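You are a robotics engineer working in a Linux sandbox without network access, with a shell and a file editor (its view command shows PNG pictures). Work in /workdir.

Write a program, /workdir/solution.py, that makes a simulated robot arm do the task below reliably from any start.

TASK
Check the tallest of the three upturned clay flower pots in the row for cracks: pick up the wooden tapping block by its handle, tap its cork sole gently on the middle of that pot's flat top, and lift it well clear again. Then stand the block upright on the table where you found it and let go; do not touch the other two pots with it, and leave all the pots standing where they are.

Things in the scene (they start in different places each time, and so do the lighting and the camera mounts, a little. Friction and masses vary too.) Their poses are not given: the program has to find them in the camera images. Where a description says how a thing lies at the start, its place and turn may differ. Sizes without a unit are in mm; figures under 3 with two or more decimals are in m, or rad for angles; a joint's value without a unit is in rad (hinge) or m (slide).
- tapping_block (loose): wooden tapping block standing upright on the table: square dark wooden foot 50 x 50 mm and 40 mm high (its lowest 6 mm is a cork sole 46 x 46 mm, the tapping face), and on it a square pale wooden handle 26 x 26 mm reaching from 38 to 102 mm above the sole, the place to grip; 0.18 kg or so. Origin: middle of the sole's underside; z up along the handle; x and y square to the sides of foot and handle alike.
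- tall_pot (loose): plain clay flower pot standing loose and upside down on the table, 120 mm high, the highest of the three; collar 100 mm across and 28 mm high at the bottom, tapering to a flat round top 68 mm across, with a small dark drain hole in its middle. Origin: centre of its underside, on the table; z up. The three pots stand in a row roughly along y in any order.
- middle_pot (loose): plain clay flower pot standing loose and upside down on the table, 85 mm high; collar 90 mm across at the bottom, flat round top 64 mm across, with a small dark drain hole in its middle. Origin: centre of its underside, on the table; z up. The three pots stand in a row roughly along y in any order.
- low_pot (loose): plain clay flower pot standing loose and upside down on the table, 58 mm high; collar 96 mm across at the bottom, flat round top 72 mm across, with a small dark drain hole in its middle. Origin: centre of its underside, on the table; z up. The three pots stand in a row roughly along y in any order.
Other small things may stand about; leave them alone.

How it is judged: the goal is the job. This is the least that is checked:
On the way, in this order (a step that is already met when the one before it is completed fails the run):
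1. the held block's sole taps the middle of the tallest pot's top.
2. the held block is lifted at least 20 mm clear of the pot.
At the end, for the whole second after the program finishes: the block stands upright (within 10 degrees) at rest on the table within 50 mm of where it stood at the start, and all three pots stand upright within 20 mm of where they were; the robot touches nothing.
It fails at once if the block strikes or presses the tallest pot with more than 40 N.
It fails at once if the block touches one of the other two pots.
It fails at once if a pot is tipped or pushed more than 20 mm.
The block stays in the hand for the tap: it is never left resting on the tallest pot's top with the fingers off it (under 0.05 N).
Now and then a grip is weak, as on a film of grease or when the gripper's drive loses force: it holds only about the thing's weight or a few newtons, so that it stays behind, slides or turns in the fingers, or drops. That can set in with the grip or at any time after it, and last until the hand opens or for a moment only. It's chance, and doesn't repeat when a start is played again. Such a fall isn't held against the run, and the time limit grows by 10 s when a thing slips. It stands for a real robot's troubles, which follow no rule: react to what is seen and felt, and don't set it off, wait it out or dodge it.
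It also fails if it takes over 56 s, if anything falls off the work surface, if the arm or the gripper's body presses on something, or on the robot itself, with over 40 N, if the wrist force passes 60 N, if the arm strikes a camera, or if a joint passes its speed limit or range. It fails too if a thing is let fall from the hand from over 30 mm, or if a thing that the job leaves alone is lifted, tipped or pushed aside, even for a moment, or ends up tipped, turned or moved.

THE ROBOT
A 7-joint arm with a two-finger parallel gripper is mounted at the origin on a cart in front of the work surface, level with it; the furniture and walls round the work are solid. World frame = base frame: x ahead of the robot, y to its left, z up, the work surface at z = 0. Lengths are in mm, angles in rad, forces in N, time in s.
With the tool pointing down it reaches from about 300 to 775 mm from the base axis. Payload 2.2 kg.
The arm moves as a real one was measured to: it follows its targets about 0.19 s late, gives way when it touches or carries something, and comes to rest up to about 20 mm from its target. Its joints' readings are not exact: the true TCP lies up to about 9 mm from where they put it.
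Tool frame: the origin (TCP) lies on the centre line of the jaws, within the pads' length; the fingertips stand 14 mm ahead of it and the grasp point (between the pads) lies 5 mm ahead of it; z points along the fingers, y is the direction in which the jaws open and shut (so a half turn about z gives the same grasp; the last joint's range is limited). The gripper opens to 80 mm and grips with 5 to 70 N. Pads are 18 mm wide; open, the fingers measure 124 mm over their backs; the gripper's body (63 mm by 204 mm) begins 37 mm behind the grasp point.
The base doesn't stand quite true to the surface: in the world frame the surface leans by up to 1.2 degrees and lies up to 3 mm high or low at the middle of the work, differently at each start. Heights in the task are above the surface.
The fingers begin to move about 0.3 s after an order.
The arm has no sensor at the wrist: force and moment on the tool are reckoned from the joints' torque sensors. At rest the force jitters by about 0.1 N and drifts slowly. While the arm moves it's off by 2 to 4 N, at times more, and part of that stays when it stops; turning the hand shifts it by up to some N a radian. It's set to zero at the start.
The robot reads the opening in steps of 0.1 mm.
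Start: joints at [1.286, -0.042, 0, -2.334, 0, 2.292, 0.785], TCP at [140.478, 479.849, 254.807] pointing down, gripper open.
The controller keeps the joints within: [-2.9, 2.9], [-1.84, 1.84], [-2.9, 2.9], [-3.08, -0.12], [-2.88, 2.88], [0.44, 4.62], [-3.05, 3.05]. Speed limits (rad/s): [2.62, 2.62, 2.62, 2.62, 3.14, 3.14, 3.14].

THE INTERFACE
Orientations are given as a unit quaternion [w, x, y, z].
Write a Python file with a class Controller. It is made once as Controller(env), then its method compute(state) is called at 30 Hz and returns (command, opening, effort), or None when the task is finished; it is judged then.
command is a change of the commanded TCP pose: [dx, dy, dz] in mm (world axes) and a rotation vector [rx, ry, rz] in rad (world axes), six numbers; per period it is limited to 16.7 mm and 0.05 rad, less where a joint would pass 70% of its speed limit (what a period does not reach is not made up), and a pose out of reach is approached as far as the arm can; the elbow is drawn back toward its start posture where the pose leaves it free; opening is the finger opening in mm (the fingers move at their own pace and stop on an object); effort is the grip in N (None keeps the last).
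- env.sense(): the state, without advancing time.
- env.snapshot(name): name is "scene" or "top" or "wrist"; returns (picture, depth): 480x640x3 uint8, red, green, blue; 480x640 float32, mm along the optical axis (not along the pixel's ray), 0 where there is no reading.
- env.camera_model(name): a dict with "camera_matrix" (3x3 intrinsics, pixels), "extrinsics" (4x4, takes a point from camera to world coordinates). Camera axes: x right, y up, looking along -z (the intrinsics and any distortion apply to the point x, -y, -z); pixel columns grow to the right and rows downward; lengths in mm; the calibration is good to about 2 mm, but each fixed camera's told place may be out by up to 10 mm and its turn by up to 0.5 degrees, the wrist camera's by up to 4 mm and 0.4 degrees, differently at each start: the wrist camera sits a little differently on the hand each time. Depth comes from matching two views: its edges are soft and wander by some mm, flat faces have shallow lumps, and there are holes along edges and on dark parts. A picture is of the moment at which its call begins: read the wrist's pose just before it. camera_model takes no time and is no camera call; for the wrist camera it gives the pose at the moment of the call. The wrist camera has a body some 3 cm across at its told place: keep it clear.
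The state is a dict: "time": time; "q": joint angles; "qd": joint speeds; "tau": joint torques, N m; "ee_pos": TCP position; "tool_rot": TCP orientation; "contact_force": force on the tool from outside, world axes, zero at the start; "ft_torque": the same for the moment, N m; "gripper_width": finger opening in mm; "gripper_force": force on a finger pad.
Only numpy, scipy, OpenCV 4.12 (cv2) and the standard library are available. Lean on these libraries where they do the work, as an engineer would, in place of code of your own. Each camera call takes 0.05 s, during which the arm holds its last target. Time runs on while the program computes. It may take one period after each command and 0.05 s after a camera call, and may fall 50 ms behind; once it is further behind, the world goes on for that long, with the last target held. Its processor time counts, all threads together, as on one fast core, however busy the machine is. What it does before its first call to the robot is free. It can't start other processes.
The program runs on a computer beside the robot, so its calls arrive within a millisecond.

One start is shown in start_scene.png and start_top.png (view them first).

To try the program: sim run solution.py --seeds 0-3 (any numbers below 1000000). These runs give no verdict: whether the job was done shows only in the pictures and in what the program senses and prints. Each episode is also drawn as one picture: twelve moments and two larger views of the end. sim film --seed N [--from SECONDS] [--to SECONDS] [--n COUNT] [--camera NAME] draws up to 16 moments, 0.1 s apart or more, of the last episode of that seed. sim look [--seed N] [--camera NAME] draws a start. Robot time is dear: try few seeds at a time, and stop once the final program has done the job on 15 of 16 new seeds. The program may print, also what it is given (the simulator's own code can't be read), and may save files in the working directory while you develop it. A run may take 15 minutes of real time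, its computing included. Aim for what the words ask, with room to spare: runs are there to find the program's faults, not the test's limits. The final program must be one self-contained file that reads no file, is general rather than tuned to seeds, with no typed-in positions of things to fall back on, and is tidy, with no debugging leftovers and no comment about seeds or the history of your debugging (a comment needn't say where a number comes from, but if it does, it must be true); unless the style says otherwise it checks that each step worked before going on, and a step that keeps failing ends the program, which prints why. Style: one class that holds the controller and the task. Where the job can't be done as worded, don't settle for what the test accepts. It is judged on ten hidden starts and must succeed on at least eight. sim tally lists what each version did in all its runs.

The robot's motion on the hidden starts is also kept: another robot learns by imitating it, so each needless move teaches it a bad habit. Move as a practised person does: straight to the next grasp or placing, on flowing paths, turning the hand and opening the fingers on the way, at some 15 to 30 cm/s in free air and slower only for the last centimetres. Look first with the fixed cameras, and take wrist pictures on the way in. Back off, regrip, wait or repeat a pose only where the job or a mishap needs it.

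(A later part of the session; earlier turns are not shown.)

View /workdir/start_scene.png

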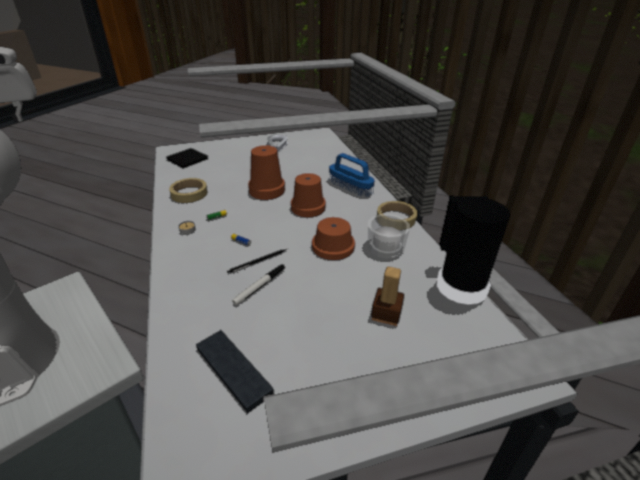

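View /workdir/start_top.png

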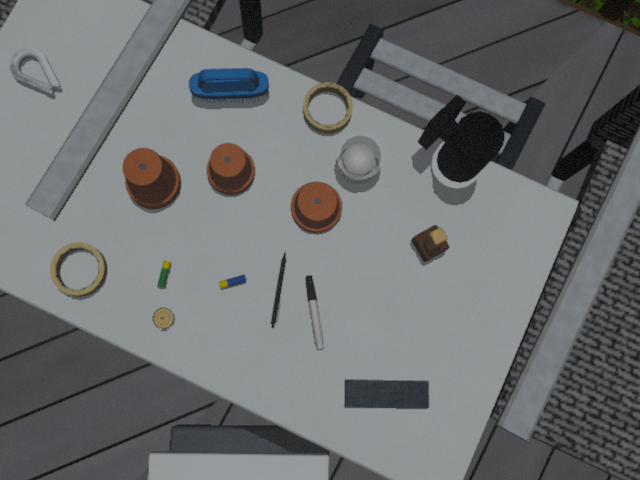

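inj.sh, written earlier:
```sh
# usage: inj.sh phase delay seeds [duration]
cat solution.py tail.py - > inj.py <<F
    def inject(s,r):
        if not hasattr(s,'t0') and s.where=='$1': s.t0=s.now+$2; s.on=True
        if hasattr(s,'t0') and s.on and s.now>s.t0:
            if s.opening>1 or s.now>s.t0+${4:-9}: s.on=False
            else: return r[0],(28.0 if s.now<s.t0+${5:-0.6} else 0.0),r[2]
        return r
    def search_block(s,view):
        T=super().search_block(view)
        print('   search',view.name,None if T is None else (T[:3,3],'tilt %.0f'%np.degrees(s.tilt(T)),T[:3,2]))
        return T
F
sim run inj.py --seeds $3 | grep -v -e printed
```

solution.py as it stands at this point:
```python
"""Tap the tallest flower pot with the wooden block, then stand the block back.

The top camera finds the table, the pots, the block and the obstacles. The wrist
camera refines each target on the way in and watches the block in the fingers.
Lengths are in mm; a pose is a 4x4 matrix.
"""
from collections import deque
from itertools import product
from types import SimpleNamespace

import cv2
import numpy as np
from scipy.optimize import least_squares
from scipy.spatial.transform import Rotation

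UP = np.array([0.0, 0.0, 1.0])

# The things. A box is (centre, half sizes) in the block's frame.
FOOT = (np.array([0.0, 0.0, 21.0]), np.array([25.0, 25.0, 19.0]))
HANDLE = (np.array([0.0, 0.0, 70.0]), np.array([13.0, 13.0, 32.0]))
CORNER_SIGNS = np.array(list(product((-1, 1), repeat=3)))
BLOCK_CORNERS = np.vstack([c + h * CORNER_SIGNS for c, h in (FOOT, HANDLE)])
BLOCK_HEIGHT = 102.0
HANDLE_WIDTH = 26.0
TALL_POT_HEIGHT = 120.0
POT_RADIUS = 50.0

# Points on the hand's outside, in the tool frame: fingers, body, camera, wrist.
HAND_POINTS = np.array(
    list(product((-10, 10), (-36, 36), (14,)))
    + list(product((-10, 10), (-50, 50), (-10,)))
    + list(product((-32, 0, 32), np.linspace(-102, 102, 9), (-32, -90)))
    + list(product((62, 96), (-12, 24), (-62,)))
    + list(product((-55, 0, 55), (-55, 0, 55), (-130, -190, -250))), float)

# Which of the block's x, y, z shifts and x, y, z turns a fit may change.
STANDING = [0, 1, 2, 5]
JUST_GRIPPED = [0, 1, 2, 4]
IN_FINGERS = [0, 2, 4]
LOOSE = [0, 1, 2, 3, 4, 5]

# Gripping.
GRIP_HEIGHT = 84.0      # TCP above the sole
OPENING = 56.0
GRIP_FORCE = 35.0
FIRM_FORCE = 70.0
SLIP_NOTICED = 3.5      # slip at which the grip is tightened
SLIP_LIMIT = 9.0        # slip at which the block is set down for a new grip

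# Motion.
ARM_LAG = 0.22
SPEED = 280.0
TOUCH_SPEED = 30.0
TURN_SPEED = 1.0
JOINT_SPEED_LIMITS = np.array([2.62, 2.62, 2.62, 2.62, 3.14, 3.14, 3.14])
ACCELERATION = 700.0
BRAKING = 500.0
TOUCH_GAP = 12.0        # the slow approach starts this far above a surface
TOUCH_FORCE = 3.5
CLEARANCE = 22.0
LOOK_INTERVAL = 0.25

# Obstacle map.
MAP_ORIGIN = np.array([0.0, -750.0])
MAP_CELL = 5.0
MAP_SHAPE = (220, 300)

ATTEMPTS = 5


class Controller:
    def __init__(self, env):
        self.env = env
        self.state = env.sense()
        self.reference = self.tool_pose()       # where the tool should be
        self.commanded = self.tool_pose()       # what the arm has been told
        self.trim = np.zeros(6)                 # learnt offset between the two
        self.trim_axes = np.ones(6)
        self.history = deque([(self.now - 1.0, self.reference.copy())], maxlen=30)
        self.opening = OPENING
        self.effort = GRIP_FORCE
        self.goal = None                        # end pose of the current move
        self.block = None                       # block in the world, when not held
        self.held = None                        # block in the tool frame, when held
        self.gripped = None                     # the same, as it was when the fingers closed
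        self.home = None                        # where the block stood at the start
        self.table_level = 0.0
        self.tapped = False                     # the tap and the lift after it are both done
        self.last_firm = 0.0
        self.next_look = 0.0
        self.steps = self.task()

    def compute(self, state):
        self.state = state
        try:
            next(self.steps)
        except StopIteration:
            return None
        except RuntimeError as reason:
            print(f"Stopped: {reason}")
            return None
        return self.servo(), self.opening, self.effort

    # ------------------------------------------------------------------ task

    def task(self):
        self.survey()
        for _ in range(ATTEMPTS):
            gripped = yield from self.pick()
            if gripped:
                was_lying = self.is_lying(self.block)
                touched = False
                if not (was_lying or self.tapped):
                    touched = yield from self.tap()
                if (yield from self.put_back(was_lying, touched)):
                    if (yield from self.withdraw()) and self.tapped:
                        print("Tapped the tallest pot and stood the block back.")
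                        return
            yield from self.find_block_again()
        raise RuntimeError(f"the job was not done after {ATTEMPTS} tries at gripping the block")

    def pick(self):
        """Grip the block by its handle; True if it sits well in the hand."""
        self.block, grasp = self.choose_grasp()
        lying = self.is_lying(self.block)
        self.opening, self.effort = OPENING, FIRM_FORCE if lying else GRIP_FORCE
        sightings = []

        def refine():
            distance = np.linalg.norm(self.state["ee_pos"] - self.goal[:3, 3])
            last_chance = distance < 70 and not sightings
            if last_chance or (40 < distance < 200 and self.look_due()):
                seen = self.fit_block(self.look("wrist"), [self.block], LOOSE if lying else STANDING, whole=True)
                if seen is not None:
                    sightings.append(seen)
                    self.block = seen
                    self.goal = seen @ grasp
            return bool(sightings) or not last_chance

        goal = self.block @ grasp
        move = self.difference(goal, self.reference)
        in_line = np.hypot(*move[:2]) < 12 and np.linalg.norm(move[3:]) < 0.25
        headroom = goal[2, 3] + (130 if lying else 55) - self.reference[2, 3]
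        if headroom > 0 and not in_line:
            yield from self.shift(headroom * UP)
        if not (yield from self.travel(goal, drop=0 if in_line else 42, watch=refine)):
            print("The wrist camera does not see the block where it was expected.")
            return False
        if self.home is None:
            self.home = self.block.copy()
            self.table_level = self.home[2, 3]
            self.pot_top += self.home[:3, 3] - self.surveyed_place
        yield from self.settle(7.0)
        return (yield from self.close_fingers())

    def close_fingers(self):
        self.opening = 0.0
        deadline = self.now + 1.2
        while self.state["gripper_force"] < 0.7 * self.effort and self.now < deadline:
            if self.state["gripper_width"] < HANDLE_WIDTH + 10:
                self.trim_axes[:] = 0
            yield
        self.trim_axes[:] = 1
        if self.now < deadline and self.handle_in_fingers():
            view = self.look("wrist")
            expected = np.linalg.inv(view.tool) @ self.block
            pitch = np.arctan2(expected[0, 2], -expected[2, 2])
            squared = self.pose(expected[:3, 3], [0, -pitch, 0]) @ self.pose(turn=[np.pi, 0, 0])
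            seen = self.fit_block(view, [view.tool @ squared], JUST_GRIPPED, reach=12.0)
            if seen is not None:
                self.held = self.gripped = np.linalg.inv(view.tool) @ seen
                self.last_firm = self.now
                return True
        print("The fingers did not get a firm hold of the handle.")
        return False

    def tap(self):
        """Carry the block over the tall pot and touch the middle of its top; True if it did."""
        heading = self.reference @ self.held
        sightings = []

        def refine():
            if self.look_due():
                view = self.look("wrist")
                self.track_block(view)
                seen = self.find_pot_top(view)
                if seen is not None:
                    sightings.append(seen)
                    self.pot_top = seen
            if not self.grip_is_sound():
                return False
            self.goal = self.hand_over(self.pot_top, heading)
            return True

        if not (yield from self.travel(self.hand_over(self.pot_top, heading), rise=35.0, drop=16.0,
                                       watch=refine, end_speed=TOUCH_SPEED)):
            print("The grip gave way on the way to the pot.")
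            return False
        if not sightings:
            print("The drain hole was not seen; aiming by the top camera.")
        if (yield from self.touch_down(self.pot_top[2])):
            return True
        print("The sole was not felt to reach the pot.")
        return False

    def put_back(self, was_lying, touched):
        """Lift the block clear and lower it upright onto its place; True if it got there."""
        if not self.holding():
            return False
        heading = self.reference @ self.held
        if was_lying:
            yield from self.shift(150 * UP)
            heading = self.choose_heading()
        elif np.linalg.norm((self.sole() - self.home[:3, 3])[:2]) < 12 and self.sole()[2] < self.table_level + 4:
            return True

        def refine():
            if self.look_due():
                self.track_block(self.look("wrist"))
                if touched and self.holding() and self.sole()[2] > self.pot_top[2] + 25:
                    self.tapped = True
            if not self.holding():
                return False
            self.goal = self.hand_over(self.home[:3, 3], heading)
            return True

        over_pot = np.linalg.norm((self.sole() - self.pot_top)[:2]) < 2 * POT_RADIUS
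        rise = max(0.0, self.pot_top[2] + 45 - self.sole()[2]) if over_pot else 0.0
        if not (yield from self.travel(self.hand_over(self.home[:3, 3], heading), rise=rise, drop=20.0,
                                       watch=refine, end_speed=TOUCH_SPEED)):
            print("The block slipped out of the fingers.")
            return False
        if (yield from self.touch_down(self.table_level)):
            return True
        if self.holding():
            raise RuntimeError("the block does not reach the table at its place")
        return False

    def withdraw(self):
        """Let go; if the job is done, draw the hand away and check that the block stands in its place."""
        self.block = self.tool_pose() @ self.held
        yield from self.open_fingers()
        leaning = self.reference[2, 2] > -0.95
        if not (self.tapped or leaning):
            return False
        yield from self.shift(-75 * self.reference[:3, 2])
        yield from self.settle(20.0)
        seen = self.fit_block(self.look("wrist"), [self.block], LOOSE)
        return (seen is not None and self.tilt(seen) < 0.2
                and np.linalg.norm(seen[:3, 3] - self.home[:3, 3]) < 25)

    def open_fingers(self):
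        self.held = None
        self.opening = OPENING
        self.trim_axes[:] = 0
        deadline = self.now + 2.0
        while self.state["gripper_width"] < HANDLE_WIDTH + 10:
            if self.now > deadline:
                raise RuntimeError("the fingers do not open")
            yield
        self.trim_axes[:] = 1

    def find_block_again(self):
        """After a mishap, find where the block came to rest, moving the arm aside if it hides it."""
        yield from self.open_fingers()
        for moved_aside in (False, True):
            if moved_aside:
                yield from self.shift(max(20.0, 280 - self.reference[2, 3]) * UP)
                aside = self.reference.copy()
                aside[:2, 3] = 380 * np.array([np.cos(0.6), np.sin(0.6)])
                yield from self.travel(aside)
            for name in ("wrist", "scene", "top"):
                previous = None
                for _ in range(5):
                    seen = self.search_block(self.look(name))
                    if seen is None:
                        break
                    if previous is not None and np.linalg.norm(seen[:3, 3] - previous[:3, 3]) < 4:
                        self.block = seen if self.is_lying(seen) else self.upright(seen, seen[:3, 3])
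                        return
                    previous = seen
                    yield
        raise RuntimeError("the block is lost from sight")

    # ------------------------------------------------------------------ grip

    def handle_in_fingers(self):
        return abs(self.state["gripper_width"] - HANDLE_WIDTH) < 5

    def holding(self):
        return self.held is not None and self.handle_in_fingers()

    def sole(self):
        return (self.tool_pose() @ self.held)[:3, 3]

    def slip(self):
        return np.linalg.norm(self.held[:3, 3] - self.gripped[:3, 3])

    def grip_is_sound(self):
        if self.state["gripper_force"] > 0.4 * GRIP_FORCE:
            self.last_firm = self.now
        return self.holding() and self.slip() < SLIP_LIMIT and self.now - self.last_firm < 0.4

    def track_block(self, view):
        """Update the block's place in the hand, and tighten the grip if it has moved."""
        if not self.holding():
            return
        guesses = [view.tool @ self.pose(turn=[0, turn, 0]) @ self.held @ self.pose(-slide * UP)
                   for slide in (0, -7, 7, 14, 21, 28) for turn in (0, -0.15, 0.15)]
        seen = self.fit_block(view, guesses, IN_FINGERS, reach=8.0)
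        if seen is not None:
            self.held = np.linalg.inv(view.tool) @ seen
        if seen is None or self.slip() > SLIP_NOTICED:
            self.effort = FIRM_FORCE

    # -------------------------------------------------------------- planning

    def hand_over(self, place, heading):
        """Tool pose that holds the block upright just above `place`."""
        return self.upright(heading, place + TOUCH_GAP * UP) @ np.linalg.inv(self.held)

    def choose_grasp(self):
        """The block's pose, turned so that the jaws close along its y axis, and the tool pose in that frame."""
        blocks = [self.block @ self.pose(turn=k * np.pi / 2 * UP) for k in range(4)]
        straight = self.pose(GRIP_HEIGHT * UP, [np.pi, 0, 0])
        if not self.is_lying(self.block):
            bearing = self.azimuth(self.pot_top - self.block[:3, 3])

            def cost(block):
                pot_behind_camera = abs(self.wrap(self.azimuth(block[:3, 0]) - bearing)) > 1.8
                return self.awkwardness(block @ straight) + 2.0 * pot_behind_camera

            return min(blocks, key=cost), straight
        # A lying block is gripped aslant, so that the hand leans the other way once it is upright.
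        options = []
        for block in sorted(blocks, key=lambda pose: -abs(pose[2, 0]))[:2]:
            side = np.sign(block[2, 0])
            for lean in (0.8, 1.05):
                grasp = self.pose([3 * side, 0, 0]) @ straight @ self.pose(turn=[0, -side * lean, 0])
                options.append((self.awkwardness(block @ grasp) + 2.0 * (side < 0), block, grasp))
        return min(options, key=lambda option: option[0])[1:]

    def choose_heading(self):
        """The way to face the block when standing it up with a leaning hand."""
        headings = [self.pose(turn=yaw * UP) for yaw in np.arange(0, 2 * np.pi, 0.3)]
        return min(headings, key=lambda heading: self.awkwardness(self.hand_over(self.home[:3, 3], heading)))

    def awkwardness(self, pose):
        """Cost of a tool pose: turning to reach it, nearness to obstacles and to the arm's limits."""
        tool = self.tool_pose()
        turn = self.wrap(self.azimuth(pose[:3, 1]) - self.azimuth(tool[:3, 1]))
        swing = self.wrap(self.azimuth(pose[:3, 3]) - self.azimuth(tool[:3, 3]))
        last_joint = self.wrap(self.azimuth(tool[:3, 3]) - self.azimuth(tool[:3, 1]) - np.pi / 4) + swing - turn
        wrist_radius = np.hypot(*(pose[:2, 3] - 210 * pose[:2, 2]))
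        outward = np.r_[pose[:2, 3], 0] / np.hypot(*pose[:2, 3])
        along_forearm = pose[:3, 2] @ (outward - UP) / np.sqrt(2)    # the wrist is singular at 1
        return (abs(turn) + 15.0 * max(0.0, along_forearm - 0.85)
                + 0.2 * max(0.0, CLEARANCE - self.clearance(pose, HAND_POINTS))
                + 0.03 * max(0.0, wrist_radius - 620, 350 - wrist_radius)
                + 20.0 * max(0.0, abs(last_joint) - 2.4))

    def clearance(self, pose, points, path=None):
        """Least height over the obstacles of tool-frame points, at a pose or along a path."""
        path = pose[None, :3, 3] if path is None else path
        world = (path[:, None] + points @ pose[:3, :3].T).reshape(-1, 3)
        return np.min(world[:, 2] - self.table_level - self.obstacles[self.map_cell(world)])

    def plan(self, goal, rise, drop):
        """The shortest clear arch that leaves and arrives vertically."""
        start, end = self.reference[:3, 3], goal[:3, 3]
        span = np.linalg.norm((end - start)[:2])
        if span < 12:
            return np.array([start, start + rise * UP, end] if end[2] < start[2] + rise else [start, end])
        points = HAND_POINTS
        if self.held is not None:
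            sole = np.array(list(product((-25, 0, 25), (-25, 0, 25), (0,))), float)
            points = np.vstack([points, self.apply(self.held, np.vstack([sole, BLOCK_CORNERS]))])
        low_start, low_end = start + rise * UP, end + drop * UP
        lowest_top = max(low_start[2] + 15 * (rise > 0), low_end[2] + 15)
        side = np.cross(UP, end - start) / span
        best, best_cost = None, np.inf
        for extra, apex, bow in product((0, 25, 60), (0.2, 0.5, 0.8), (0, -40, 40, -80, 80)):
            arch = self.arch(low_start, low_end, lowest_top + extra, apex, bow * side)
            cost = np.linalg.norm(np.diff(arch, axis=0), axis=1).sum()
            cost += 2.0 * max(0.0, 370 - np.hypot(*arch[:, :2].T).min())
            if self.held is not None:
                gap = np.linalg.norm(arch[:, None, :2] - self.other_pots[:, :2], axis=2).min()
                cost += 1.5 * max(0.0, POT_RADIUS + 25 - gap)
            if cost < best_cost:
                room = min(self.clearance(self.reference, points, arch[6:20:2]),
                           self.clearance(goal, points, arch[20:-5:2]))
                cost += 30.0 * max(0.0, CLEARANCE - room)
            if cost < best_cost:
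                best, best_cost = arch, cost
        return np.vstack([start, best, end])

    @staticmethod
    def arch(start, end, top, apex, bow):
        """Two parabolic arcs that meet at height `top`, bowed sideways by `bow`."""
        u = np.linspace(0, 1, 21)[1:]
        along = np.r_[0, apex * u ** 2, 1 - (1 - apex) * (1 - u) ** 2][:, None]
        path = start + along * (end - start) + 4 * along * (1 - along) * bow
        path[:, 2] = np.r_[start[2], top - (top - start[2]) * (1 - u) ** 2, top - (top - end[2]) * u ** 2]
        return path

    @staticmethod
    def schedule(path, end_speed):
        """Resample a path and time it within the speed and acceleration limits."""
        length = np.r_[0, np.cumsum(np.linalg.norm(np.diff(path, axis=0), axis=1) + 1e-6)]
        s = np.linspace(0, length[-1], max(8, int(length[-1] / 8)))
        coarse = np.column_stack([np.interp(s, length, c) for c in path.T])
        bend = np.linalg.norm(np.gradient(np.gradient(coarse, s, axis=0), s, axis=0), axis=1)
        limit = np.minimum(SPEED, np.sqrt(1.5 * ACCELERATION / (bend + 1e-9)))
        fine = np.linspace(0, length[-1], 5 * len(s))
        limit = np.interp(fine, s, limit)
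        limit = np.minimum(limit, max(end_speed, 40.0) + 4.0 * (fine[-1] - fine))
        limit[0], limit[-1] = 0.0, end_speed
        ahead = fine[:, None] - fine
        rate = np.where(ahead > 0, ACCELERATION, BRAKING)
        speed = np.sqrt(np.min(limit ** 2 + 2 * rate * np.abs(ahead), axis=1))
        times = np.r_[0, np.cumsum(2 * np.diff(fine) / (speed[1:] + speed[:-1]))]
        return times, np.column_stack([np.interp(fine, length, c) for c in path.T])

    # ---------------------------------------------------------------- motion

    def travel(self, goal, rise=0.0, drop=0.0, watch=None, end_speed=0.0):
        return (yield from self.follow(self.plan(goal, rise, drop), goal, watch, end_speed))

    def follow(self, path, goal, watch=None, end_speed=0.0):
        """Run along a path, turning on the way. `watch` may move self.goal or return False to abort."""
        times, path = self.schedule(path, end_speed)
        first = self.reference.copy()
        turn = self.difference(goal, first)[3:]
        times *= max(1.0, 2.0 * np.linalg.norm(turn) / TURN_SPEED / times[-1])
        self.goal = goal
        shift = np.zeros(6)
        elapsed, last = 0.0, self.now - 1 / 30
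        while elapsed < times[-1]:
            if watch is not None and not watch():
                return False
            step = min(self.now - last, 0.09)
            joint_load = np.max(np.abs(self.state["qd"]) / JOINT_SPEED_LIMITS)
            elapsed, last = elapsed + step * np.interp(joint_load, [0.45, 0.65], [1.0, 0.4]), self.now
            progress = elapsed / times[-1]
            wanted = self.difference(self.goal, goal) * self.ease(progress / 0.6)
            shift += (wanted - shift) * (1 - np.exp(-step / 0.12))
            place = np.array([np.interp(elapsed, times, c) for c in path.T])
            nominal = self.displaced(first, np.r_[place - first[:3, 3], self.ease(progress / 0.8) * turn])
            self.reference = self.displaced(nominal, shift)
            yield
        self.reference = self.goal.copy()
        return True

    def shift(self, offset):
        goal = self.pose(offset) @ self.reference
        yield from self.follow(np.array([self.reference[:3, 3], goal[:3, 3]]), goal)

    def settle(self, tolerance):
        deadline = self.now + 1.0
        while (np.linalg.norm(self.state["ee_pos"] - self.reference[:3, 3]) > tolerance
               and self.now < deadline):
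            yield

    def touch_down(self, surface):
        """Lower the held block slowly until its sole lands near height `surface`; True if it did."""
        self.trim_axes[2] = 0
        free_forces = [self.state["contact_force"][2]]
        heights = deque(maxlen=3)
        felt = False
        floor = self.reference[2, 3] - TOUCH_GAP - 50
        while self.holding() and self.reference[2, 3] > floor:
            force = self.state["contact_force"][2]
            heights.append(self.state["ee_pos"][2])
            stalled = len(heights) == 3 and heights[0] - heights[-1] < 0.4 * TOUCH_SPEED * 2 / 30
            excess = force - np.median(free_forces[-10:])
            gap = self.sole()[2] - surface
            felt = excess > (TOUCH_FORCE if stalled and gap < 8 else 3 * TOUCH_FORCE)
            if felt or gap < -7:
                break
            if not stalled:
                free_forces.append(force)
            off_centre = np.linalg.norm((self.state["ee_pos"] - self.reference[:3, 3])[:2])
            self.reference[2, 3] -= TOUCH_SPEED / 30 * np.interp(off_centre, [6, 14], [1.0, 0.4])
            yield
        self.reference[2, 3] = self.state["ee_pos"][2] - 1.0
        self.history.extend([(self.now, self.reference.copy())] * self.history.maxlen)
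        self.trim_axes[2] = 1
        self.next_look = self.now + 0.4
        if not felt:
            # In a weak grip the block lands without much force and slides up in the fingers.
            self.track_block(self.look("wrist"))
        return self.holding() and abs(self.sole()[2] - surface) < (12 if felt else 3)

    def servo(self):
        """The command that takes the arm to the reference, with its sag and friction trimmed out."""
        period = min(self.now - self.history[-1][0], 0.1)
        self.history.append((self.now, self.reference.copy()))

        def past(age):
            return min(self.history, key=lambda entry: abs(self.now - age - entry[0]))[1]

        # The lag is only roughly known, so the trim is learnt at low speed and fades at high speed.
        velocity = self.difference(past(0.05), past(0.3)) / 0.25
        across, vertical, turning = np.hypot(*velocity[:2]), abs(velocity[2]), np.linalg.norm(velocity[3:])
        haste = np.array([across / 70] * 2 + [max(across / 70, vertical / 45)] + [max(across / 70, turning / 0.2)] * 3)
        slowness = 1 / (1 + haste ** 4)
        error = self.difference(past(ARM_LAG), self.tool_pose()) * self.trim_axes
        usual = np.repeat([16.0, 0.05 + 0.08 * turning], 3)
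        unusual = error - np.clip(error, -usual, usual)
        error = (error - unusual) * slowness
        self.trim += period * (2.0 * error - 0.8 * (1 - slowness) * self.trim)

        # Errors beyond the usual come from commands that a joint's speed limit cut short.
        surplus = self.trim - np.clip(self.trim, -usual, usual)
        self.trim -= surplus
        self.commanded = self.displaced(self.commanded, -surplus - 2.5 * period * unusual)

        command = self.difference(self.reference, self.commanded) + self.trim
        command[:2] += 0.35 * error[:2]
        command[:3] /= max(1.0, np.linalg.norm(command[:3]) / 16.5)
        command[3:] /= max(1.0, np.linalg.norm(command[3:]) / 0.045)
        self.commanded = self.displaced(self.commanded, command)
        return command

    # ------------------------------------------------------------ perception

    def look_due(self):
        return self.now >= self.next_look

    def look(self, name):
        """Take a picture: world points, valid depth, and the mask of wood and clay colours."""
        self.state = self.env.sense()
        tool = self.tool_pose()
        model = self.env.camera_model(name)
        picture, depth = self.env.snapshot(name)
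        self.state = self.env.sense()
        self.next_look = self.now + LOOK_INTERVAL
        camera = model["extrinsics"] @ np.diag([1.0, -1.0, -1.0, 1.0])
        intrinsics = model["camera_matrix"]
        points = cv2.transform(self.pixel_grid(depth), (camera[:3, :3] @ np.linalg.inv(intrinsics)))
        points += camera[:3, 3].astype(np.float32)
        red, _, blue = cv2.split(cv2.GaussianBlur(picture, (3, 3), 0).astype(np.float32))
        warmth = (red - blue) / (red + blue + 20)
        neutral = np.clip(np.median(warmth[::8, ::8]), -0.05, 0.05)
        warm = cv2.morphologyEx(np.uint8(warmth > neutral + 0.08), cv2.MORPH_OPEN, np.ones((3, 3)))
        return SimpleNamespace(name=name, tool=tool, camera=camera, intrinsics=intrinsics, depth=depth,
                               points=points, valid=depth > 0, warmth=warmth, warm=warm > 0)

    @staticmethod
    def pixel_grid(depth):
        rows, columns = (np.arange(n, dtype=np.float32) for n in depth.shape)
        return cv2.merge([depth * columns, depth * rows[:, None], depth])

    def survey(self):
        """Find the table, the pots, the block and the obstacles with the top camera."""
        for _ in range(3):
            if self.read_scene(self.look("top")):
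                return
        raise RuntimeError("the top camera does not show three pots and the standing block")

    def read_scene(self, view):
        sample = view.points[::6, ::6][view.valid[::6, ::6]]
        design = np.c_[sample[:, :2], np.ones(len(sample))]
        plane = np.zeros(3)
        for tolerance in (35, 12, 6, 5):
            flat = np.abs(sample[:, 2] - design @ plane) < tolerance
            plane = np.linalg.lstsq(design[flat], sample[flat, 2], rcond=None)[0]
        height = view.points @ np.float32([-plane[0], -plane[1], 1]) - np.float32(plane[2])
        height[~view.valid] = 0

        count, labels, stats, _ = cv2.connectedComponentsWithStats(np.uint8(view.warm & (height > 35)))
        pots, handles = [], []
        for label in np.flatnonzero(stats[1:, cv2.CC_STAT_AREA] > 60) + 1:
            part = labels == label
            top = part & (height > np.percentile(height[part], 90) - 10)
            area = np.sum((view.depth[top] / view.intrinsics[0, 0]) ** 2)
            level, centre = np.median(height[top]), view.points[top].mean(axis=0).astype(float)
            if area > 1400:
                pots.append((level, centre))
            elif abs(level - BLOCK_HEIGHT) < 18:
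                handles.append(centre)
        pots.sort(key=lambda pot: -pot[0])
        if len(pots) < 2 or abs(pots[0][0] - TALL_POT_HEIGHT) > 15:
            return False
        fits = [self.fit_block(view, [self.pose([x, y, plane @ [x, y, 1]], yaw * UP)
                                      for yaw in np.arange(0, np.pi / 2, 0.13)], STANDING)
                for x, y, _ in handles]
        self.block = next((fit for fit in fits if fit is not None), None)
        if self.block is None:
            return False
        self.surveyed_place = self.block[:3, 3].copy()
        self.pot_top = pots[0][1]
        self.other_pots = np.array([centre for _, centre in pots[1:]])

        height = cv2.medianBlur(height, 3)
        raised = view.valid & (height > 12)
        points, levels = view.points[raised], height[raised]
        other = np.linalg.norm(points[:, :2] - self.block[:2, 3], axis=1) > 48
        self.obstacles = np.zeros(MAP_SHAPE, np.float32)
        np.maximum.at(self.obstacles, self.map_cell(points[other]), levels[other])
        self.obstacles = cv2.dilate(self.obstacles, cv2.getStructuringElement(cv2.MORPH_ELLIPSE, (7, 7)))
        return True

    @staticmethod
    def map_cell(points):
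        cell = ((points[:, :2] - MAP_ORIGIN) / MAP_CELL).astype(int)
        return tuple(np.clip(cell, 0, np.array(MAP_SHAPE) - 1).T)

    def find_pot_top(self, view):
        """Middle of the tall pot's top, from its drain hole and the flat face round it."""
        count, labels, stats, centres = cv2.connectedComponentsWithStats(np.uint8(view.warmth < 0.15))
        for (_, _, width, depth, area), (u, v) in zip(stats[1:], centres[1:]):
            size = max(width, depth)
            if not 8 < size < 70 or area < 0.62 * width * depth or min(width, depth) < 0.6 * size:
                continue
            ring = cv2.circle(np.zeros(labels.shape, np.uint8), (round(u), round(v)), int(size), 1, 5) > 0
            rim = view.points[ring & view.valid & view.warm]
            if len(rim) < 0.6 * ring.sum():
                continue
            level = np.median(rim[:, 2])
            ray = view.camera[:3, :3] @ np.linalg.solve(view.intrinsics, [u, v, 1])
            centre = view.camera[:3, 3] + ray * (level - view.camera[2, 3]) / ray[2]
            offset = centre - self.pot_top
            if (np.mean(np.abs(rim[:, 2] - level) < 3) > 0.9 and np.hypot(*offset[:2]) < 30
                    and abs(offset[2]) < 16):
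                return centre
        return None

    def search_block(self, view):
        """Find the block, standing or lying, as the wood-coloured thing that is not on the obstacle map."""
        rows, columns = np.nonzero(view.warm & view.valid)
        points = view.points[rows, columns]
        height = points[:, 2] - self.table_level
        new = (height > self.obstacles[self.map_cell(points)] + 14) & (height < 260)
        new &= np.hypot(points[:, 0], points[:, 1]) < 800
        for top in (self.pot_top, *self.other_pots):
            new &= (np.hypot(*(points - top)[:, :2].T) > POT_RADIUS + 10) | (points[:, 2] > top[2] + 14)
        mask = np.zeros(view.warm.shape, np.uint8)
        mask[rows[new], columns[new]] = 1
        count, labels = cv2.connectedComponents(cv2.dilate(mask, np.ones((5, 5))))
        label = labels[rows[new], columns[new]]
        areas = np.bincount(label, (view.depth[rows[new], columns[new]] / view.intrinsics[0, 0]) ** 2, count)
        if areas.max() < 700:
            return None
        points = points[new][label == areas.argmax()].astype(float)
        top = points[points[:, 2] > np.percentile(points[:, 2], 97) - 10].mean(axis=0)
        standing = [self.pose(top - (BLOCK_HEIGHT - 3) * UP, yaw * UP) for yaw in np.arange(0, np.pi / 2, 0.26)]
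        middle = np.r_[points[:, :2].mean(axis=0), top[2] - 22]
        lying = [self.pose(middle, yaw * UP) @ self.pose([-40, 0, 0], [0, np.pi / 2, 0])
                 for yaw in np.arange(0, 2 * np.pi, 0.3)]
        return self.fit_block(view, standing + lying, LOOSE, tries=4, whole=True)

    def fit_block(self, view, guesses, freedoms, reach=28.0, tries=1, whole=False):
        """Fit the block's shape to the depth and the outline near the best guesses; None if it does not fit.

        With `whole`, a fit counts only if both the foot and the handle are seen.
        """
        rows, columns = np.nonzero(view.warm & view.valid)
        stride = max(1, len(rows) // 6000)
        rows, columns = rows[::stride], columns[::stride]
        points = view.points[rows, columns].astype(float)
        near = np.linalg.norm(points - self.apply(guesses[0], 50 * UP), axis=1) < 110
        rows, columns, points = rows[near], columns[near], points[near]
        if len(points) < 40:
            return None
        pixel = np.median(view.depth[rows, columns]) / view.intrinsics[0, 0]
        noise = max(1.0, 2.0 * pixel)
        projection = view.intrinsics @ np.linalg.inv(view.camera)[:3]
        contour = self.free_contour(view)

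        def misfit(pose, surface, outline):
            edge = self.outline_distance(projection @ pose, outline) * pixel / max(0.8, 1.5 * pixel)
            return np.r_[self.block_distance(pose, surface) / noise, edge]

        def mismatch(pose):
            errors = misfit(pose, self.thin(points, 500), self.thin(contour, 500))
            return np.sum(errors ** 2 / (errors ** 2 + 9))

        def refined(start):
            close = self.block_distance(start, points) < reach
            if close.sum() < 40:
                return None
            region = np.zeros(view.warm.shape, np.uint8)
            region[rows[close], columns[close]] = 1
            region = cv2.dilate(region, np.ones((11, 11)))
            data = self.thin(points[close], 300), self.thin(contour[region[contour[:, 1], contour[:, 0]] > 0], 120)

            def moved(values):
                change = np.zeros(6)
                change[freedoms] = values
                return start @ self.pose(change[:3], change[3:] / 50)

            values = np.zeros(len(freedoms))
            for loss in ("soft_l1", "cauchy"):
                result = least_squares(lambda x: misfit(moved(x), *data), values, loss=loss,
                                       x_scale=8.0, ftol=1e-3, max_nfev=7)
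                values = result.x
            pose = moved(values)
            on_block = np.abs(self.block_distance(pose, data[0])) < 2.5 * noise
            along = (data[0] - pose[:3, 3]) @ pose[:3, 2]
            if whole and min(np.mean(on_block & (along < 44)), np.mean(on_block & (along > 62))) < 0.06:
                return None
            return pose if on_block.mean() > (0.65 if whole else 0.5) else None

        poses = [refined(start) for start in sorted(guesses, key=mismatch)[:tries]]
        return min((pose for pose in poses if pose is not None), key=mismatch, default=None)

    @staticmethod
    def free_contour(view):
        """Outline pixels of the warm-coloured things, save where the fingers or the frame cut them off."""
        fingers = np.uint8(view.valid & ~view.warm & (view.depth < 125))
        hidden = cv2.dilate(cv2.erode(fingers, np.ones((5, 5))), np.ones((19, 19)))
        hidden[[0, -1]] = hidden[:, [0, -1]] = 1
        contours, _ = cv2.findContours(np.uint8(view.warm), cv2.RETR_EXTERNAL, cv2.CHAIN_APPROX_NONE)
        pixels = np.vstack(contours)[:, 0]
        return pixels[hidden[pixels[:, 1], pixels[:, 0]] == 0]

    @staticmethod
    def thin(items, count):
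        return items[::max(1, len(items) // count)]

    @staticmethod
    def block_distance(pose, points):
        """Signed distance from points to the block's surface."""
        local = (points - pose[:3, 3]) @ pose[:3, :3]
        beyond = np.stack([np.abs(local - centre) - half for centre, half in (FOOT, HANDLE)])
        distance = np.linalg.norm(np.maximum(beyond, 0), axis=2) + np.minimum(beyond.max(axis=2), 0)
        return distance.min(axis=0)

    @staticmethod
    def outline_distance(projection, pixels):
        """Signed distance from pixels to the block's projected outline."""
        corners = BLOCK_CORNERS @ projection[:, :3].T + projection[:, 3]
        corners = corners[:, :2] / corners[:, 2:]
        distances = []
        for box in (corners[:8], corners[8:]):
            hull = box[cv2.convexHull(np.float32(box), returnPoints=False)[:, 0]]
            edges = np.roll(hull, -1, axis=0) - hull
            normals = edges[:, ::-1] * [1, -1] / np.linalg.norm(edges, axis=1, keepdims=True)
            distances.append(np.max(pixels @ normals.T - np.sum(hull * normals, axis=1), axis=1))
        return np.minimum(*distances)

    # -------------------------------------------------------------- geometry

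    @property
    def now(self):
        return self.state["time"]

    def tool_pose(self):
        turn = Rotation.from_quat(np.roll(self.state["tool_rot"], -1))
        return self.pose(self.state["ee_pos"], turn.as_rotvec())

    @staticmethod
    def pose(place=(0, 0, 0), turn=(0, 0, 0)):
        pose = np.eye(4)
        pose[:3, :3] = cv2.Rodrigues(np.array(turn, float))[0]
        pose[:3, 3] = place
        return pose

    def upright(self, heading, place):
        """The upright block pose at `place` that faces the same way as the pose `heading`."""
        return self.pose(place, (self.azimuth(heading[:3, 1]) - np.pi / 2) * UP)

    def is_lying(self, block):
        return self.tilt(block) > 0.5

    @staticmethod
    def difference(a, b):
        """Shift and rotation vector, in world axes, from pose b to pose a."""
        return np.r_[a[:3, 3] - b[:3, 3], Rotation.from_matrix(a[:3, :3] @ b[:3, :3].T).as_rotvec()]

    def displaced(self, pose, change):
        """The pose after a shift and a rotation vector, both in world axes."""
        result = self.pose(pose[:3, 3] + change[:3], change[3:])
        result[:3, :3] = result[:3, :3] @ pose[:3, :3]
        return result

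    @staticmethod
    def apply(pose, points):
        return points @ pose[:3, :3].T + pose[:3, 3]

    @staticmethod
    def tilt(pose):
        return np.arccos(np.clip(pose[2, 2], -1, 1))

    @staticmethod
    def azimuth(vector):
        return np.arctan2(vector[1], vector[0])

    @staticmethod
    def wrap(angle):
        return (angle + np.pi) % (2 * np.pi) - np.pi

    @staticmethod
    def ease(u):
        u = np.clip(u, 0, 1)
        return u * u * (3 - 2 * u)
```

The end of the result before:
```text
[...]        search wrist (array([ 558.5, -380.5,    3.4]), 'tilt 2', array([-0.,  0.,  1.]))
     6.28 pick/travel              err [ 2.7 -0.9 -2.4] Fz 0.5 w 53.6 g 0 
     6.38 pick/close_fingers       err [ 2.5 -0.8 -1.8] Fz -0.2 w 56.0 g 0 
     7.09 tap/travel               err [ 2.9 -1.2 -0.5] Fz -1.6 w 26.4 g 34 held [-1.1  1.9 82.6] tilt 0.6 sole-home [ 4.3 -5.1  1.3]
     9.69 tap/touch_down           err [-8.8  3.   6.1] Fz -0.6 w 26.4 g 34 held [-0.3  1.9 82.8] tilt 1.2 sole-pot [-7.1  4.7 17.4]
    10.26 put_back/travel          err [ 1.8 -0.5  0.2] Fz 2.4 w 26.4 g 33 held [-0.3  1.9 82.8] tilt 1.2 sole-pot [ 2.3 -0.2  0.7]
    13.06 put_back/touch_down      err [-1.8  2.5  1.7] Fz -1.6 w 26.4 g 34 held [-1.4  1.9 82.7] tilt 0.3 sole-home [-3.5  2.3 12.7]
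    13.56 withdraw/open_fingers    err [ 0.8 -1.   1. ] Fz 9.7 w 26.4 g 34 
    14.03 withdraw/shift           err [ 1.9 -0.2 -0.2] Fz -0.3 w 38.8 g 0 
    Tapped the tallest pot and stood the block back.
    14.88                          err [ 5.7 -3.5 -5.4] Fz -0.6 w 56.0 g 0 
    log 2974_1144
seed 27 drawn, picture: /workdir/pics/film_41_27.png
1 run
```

```bash
cd /workdir; cat edlib.py - > e5.py <<'E'
rep('''        return min(options, key=lambda option: option[0])[1:]
''','''        options = [option for option in options if self.clearance(option[1] @ option[2], HAND_POINTS) > -10]
        if not options:
            raise RuntimeError("the fallen block lies where the hand has no room to reach its handle")
        return min(options, key=lambda option: option[0])[1:]
''')
rep("for lean in (0.8, 1.05):","for lean in (0.8, 1.05, 1.2):")
rep("+ 2.0 * (side < 0), block, grasp))","+ 2.0 * (side < 0) + 2.0 * lean, block, grasp))")
rep('''            if watch is not None and not watch():
                return False
''','''            if watch is not None and not watch():
                return False
            pushes.append(np.linalg.norm(self.state["contact_force"]))
            if min(pushes) > COLLISION_FORCE:
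                self.reference = self.pose(25 * UP) @ self.tool_pose()
                self.trim_axes[:] = 0
                yield from self.settle(10.0)
                raise RuntimeError("the hand ran into something")
''')
rep("        shift = np.zeros(6)\n","        shift = np.zeros(6)\n        pushes = deque([0.0], maxlen=2)\n")
rep("TOUCH_FORCE = 3.5\n","TOUCH_FORCE = 3.5\nCOLLISION_FORCE = 22.0\n")
rep("        heights = deque(maxlen=3)\n","        heights, forces = deque(maxlen=3), deque(free_forces, maxlen=2)\n")
rep('''            force = self.state["contact_force"][2]
''','''            forces.append(self.state["contact_force"][2])
''')
rep("excess = force - np.median","excess = min(forces) - np.median")
rep("free_forces.append(force)","free_forces.append(forces[-1])")
rep('''        if (yield from self.touch_down(self.pot_top[2])):
            return True
''','''        if (yield from self.touch_down(self.pot_top[2])):
            print(f"The sole touched the pot {np.hypot(*(self.sole() - self.pot_top)[:2]):.0f} mm from its middle.")
            return True
''')
rep('''                        print("Tapped the tallest pot and stood the block back.")
''','''                        offset = np.hypot(*(self.block - self.home)[:2, 3])
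                        print(f"Done: the block stands {offset:.0f} mm from where it was found.")
''')
rep('''        return (seen is not None and self.tilt(seen) < 0.2
                and np.linalg.norm(seen[:3, 3] - self.home[:3, 3]) < 25)
''','''        if seen is None:
            return False
        self.block = seen
        return self.tilt(seen) < 0.2 and np.linalg.norm(seen[:3, 3] - self.home[:3, 3]) < 25
''')
rep("SimpleNamespace(name=name, tool","SimpleNamespace(tool")
rep("count, labels, stats, _ = cv2.conn","_, labels, stats, _ = cv2.conn")
rep("count, labels, stats, centres = cv2","_, labels, stats, centres = cv2")
open('solution.py','w').write(s)
E
python3 e5.py; sed -i "s/view.name,/s.env.pics[-1][0],/" inj.sh; bash inj.sh tap/touch_down 0.55 28 9 1.3; sed -n 1,330p solution.py
```

```text
seed 28: ran (24.27 s, 0.52 s of it while the program computed)
  peaks (forces smoothed over 0.04 s; joint_speed as a share of its limit): {'wrist_N': 22.45, 'joint_speed': 0.45}
     0.05 pick/travel              err [-0.5  0.6  0. ] Fz 0.0 w 80.5 g 0 
     3.77 pick/settle              err [1.1 2.8 7.3] Fz 0.7 w 56.0 g 0 
     3.80 pick/close_fingers       err [1.1 2.5 4.6] Fz 0.5 w 56.0 g 0 
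     4.52 tap/travel               err [ 2.5 -1.5 -4.4] Fz 0.5 w 25.9 g 35 held [-1.3 -0.8 79.7] tilt 0.1 sole-home [ 0.8 -1.2  0.7]
     7.22 tap/touch_down           err [-8.9  3.   8.6] Fz -0.1 w 25.9 g 35 held [-0.7 -0.8 80. ] tilt 0.5 sole-pot [-7.7  4.6 19.9]
    The sole touched the pot 1 mm from its middle.
     7.92 put_back/travel          err [ 0.6 -0.2  0.2] Fz 4.0 w 25.9 g 35 held [-0.7 -0.8 80. ] tilt 0.5 sole-pot [ 0.5 -0.3 -0.2]
    The block slipped out of the fingers.
     9.48 find_block_again/open_fingers err [26.3 49.1  5.2] Fz 0.8 w 20.4 g 0 
       search wrist None
       search scene (array([552.4, 199. ,  66.8]), 'tilt 7', array([ 0.1, -0. ,  1. ]))
    10.28 find_block_again         err [1.3 2.  0.7] Fz 1.4 w 36.2 g 0 
       search scene (array([552.6, 198.8,  71.6]), 'tilt 6', array([ 0.1, -0. ,  1. ]))
       search scene (array([551.6, 197.3,  68.5]), 'tilt 6', array([ 0.1, -0. ,  1. ]))
    10.62 pick/travel              err [ 0.9 -0.   0.1] Fz 1.0 w 55.9 g 0 
    The wrist camera does not see the block where it was expected.
       search wrist (array([572.9, 201.4, 126.7]), 'tilt 3', array([-0.,  0.,  1.]))
    12.23 find_block_again         err [-11.5   0.2  18.8] Fz 1.1 w 56.0 g 0 
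       search wrist (array([572.1, 201.2, 126.8]), 'tilt 2', array([-0.,  0.,  1.]))
    12.40 pick/shift               err [-2.5  2.6 18.2] Fz 3.7 w 56.0 g 0 
    13.36 pick/travel              err [  3.   -0.5 -15.5] Fz -0.3 w 56.0 g 0 
    17.27 pick/close_fingers       err [ 0.7  0.5 -0.1] Fz 1.2 w 56.0 g 0 
    17.99 put_back/travel          err [ 1.3 -0.4 -2. ] Fz 1.6 w 26.2 g 34 held [ 2.8 -1.  82.5] tilt 0.6 sole-pot [-0.7  2.  -0.4]
    20.98 put_back/touch_down      err [-3.1  3.2  8.3] Fz -0.7 w 26.2 g 34 held [ 0.2 -1.  82.1] tilt 1.3 sole-home [-4.9  3.5 19.4]
    21.57 withdraw/open_fingers    err [ 1.  -1.6  1. ] Fz 4.1 w 26.2 g 34 
    22.04 withdraw/shift           err [ 2.4 -1.2 -0.2] Fz 1.8 w 38.7 g 0 
    Done: the block stands 4 mm from where it was found.
    22.89                          err [ 4.3 -3.6 -6. ] Fz 1.0 w 56.0 g 0 
    log 2796_995
seed 28 drawn, picture: /workdir/pics/film_42_28.png
1 run
"""Tap the tallest flower pot with the wooden block, then stand the block back.

The top camera finds the table, the pots, the block and the obstacles. The wrist
camera refines each target on the way in and watches the block in the fingers.
Lengths are in mm; a pose is a 4x4 matrix.
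"""
from collections import deque
from itertools import product
from types import SimpleNamespace

import cv2
import numpy as np
from scipy.optimize import least_squares
from scipy.spatial.transform import Rotation

UP = np.array([0.0, 0.0, 1.0])

# The things. A box is (centre, half sizes) in the block's frame.
FOOT = (np.array([0.0, 0.0, 21.0]), np.array([25.0, 25.0, 19.0]))
HANDLE = (np.array([0.0, 0.0, 70.0]), np.array([13.0, 13.0, 32.0]))
CORNER_SIGNS = np.array(list(product((-1, 1), repeat=3)))
BLOCK_CORNERS = np.vstack([c + h * CORNER_SIGNS for c, h in (FOOT, HANDLE)])
BLOCK_HEIGHT = 102.0
HANDLE_WIDTH = 26.0
TALL_POT_HEIGHT = 120.0
POT_RADIUS = 50.0

# Points on the hand's outside, in the tool frame: fingers, body, camera, wrist.
HAND_POINTS = np.array(
    list(product((-10, 10), (-36, 36), (14,)))
    + list(product((-10, 10), (-50, 50), (-10,)))
    + list(product((-32, 0, 32), np.linspace(-102, 102, 9), (-32, -90)))
    + list(product((62, 96), (-12, 24), (-62,)))
    + list(product((-55, 0, 55), (-55, 0, 55), (-130, -190, -250))), float)

# Which of the block's x, y, z shifts and x, y, z turns a fit may change.
STANDING = [0, 1, 2, 5]
JUST_GRIPPED = [0, 1, 2, 4]
IN_FINGERS = [0, 2, 4]
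LOOSE = [0, 1, 2, 3, 4, 5]

# Gripping.
GRIP_HEIGHT = 84.0      # TCP above the sole
OPENING = 56.0
GRIP_FORCE = 35.0
FIRM_FORCE = 70.0
SLIP_NOTICED = 3.5      # slip at which the grip is tightened
SLIP_LIMIT = 9.0        # slip at which the block is set down for a new grip

# Motion.
ARM_LAG = 0.22
SPEED = 280.0
TOUCH_SPEED = 30.0
TURN_SPEED = 1.0
JOINT_SPEED_LIMITS = np.array([2.62, 2.62, 2.62, 2.62, 3.14, 3.14, 3.14])
ACCELERATION = 700.0
BRAKING = 500.0
TOUCH_GAP = 12.0        # the slow approach starts this far above a surface
TOUCH_FORCE = 3.5
COLLISION_FORCE = 22.0
CLEARANCE = 22.0
LOOK_INTERVAL = 0.25

# Obstacle map.
MAP_ORIGIN = np.array([0.0, -750.0])
MAP_CELL = 5.0
MAP_SHAPE = (220, 300)

ATTEMPTS = 5


class Controller:
    def __init__(self, env):
        self.env = env
        self.state = env.sense()
        self.reference = self.tool_pose()       # where the tool should be
        self.commanded = self.tool_pose()       # what the arm has been told
        self.trim = np.zeros(6)                 # learnt offset between the two
        self.trim_axes = np.ones(6)
        self.history = deque([(self.now - 1.0, self.reference.copy())], maxlen=30)
        self.opening = OPENING
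        self.effort = GRIP_FORCE
        self.goal = None                        # end pose of the current move
        self.block = None                       # block in the world, when not held
        self.held = None                        # block in the tool frame, when held
        self.gripped = None                     # the same, as it was when the fingers closed
        self.home = None                        # where the block stood at the start
        self.table_level = 0.0
        self.tapped = False                     # the tap and the lift after it are both done
        self.last_firm = 0.0
        self.next_look = 0.0
        self.steps = self.task()

    def compute(self, state):
        self.state = state
        try:
            next(self.steps)
        except StopIteration:
            return None
        except RuntimeError as reason:
            print(f"Stopped: {reason}")
            return None
        return self.servo(), self.opening, self.effort

    # ------------------------------------------------------------------ task

    def task(self):
        self.survey()
        for _ in range(ATTEMPTS):
            gripped = yield from self.pick()
            if gripped:
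                was_lying = self.is_lying(self.block)
                touched = False
                if not (was_lying or self.tapped):
                    touched = yield from self.tap()
                if (yield from self.put_back(was_lying, touched)):
                    if (yield from self.withdraw()) and self.tapped:
                        offset = np.hypot(*(self.block - self.home)[:2, 3])
                        print(f"Done: the block stands {offset:.0f} mm from where it was found.")
                        return
            yield from self.find_block_again()
        raise RuntimeError(f"the job was not done after {ATTEMPTS} tries at gripping the block")

    def pick(self):
        """Grip the block by its handle; True if it sits well in the hand."""
        self.block, grasp = self.choose_grasp()
        lying = self.is_lying(self.block)
        self.opening, self.effort = OPENING, FIRM_FORCE if lying else GRIP_FORCE
        sightings = []

        def refine():
            distance = np.linalg.norm(self.state["ee_pos"] - self.goal[:3, 3])
            last_chance = distance < 70 and not sightings
            if last_chance or (40 < distance < 200 and self.look_due()):
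                seen = self.fit_block(self.look("wrist"), [self.block], LOOSE if lying else STANDING, whole=True)
                if seen is not None:
                    sightings.append(seen)
                    self.block = seen
                    self.goal = seen @ grasp
            return bool(sightings) or not last_chance

        goal = self.block @ grasp
        move = self.difference(goal, self.reference)
        in_line = np.hypot(*move[:2]) < 12 and np.linalg.norm(move[3:]) < 0.25
        headroom = goal[2, 3] + (130 if lying else 55) - self.reference[2, 3]
        if headroom > 0 and not in_line:
            yield from self.shift(headroom * UP)
        if not (yield from self.travel(goal, drop=0 if in_line else 42, watch=refine)):
            print("The wrist camera does not see the block where it was expected.")
            return False
        if self.home is None:
            self.home = self.block.copy()
            self.table_level = self.home[2, 3]
            self.pot_top += self.home[:3, 3] - self.surveyed_place
        yield from self.settle(7.0)
        return (yield from self.close_fingers())

    def close_fingers(self):
        self.opening = 0.0
        deadline = self.now + 1.2
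        while self.state["gripper_force"] < 0.7 * self.effort and self.now < deadline:
            if self.state["gripper_width"] < HANDLE_WIDTH + 10:
                self.trim_axes[:] = 0
            yield
        self.trim_axes[:] = 1
        if self.now < deadline and self.handle_in_fingers():
            view = self.look("wrist")
            expected = np.linalg.inv(view.tool) @ self.block
            pitch = np.arctan2(expected[0, 2], -expected[2, 2])
            squared = self.pose(expected[:3, 3], [0, -pitch, 0]) @ self.pose(turn=[np.pi, 0, 0])
            seen = self.fit_block(view, [view.tool @ squared], JUST_GRIPPED, reach=12.0)
            if seen is not None:
                self.held = self.gripped = np.linalg.inv(view.tool) @ seen
                self.last_firm = self.now
                return True
        print("The fingers did not get a firm hold of the handle.")
        return False

    def tap(self):
        """Carry the block over the tall pot and touch the middle of its top; True if it did."""
        heading = self.reference @ self.held
        sightings = []

        def refine():
            if self.look_due():
                view = self.look("wrist")
                self.track_block(view)
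                seen = self.find_pot_top(view)
                if seen is not None:
                    sightings.append(seen)
                    self.pot_top = seen
            if not self.grip_is_sound():
                return False
            self.goal = self.hand_over(self.pot_top, heading)
            return True

        if not (yield from self.travel(self.hand_over(self.pot_top, heading), rise=35.0, drop=16.0,
                                       watch=refine, end_speed=TOUCH_SPEED)):
            print("The grip gave way on the way to the pot.")
            return False
        if not sightings:
            print("The drain hole was not seen; aiming by the top camera.")
        if (yield from self.touch_down(self.pot_top[2])):
            print(f"The sole touched the pot {np.hypot(*(self.sole() - self.pot_top)[:2]):.0f} mm from its middle.")
            return True
        print("The sole was not felt to reach the pot.")
        return False

    def put_back(self, was_lying, touched):
        """Lift the block clear and lower it upright onto its place; True if it got there."""
        if not self.holding():
            return False
        heading = self.reference @ self.held
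        if was_lying:
            yield from self.shift(150 * UP)
            heading = self.choose_heading()
        elif np.linalg.norm((self.sole() - self.home[:3, 3])[:2]) < 12 and self.sole()[2] < self.table_level + 4:
            return True

        def refine():
            if self.look_due():
                self.track_block(self.look("wrist"))
                if touched and self.holding() and self.sole()[2] > self.pot_top[2] + 25:
                    self.tapped = True
            if not self.holding():
                return False
            self.goal = self.hand_over(self.home[:3, 3], heading)
            return True

        over_pot = np.linalg.norm((self.sole() - self.pot_top)[:2]) < 2 * POT_RADIUS
        rise = max(0.0, self.pot_top[2] + 45 - self.sole()[2]) if over_pot else 0.0
        if not (yield from self.travel(self.hand_over(self.home[:3, 3], heading), rise=rise, drop=20.0,
                                       watch=refine, end_speed=TOUCH_SPEED)):
            print("The block slipped out of the fingers.")
            return False
        if (yield from self.touch_down(self.table_level)):
            return True
        if self.holding():
            raise RuntimeError("the block does not reach the table at its place")
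        return False

    def withdraw(self):
        """Let go; if the job is done, draw the hand away and check that the block stands in its place."""
        self.block = self.tool_pose() @ self.held
        yield from self.open_fingers()
        leaning = self.reference[2, 2] > -0.95
        if not (self.tapped or leaning):
            return False
        yield from self.shift(-75 * self.reference[:3, 2])
        yield from self.settle(20.0)
        seen = self.fit_block(self.look("wrist"), [self.block], LOOSE)
        if seen is None:
            return False
        self.block = seen
        return self.tilt(seen) < 0.2 and np.linalg.norm(seen[:3, 3] - self.home[:3, 3]) < 25

    def open_fingers(self):
        self.held = None
        self.opening = OPENING
        self.trim_axes[:] = 0
        deadline = self.now + 2.0
        while self.state["gripper_width"] < HANDLE_WIDTH + 10:
            if self.now > deadline:
                raise RuntimeError("the fingers do not open")
            yield
        self.trim_axes[:] = 1

    def find_block_again(self):
        """After a mishap, find where the block came to rest, moving the arm aside if it hides it."""
        yield from self.open_fingers()
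        for moved_aside in (False, True):
            if moved_aside:
                yield from self.shift(max(20.0, 280 - self.reference[2, 3]) * UP)
                aside = self.reference.copy()
                aside[:2, 3] = 380 * np.array([np.cos(0.6), np.sin(0.6)])
                yield from self.travel(aside)
            for name in ("wrist", "scene", "top"):
                previous = None
                for _ in range(5):
                    seen = self.search_block(self.look(name))
                    if seen is None:
                        break
                    if previous is not None and np.linalg.norm(seen[:3, 3] - previous[:3, 3]) < 4:
                        self.block = seen if self.is_lying(seen) else self.upright(seen, seen[:3, 3])
                        return
                    previous = seen
                    yield
        raise RuntimeError("the block is lost from sight")

    # ------------------------------------------------------------------ grip

    def handle_in_fingers(self):
        return abs(self.state["gripper_width"] - HANDLE_WIDTH) < 5

    def holding(self):
        return self.held is not None and self.handle_in_fingers()

    def sole(self):
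        return (self.tool_pose() @ self.held)[:3, 3]

    def slip(self):
        return np.linalg.norm(self.held[:3, 3] - self.gripped[:3, 3])

    def grip_is_sound(self):
        if self.state["gripper_force"] > 0.4 * GRIP_FORCE:
            self.last_firm = self.now
        return self.holding() and self.slip() < SLIP_LIMIT and self.now - self.last_firm < 0.4

    def track_block(self, view):
        """Update the block's place in the hand, and tighten the grip if it has moved."""
        if not self.holding():
            return
        guesses = [view.tool @ self.pose(turn=[0, turn, 0]) @ self.held @ self.pose(-slide * UP)
                   for slide in (0, -7, 7, 14, 21, 28) for turn in (0, -0.15, 0.15)]
        seen = self.fit_block(view, guesses, IN_FINGERS, reach=8.0)
        if seen is not None:
            self.held = np.linalg.inv(view.tool) @ seen
        if seen is None or self.slip() > SLIP_NOTICED:
            self.effort = FIRM_FORCE

    # -------------------------------------------------------------- planning

    def hand_over(self, place, heading):
        """Tool pose that holds the block upright just above `place`."""
        return self.upright(heading, place + TOUCH_GAP * UP) @ np.linalg.inv(self.held)

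    def choose_grasp(self):
        """The block's pose, turned so that the jaws close along its y axis, and the tool pose in that frame."""
        blocks = [self.block @ self.pose(turn=k * np.pi / 2 * UP) for k in range(4)]
        straight = self.pose(GRIP_HEIGHT * UP, [np.pi, 0, 0])
```

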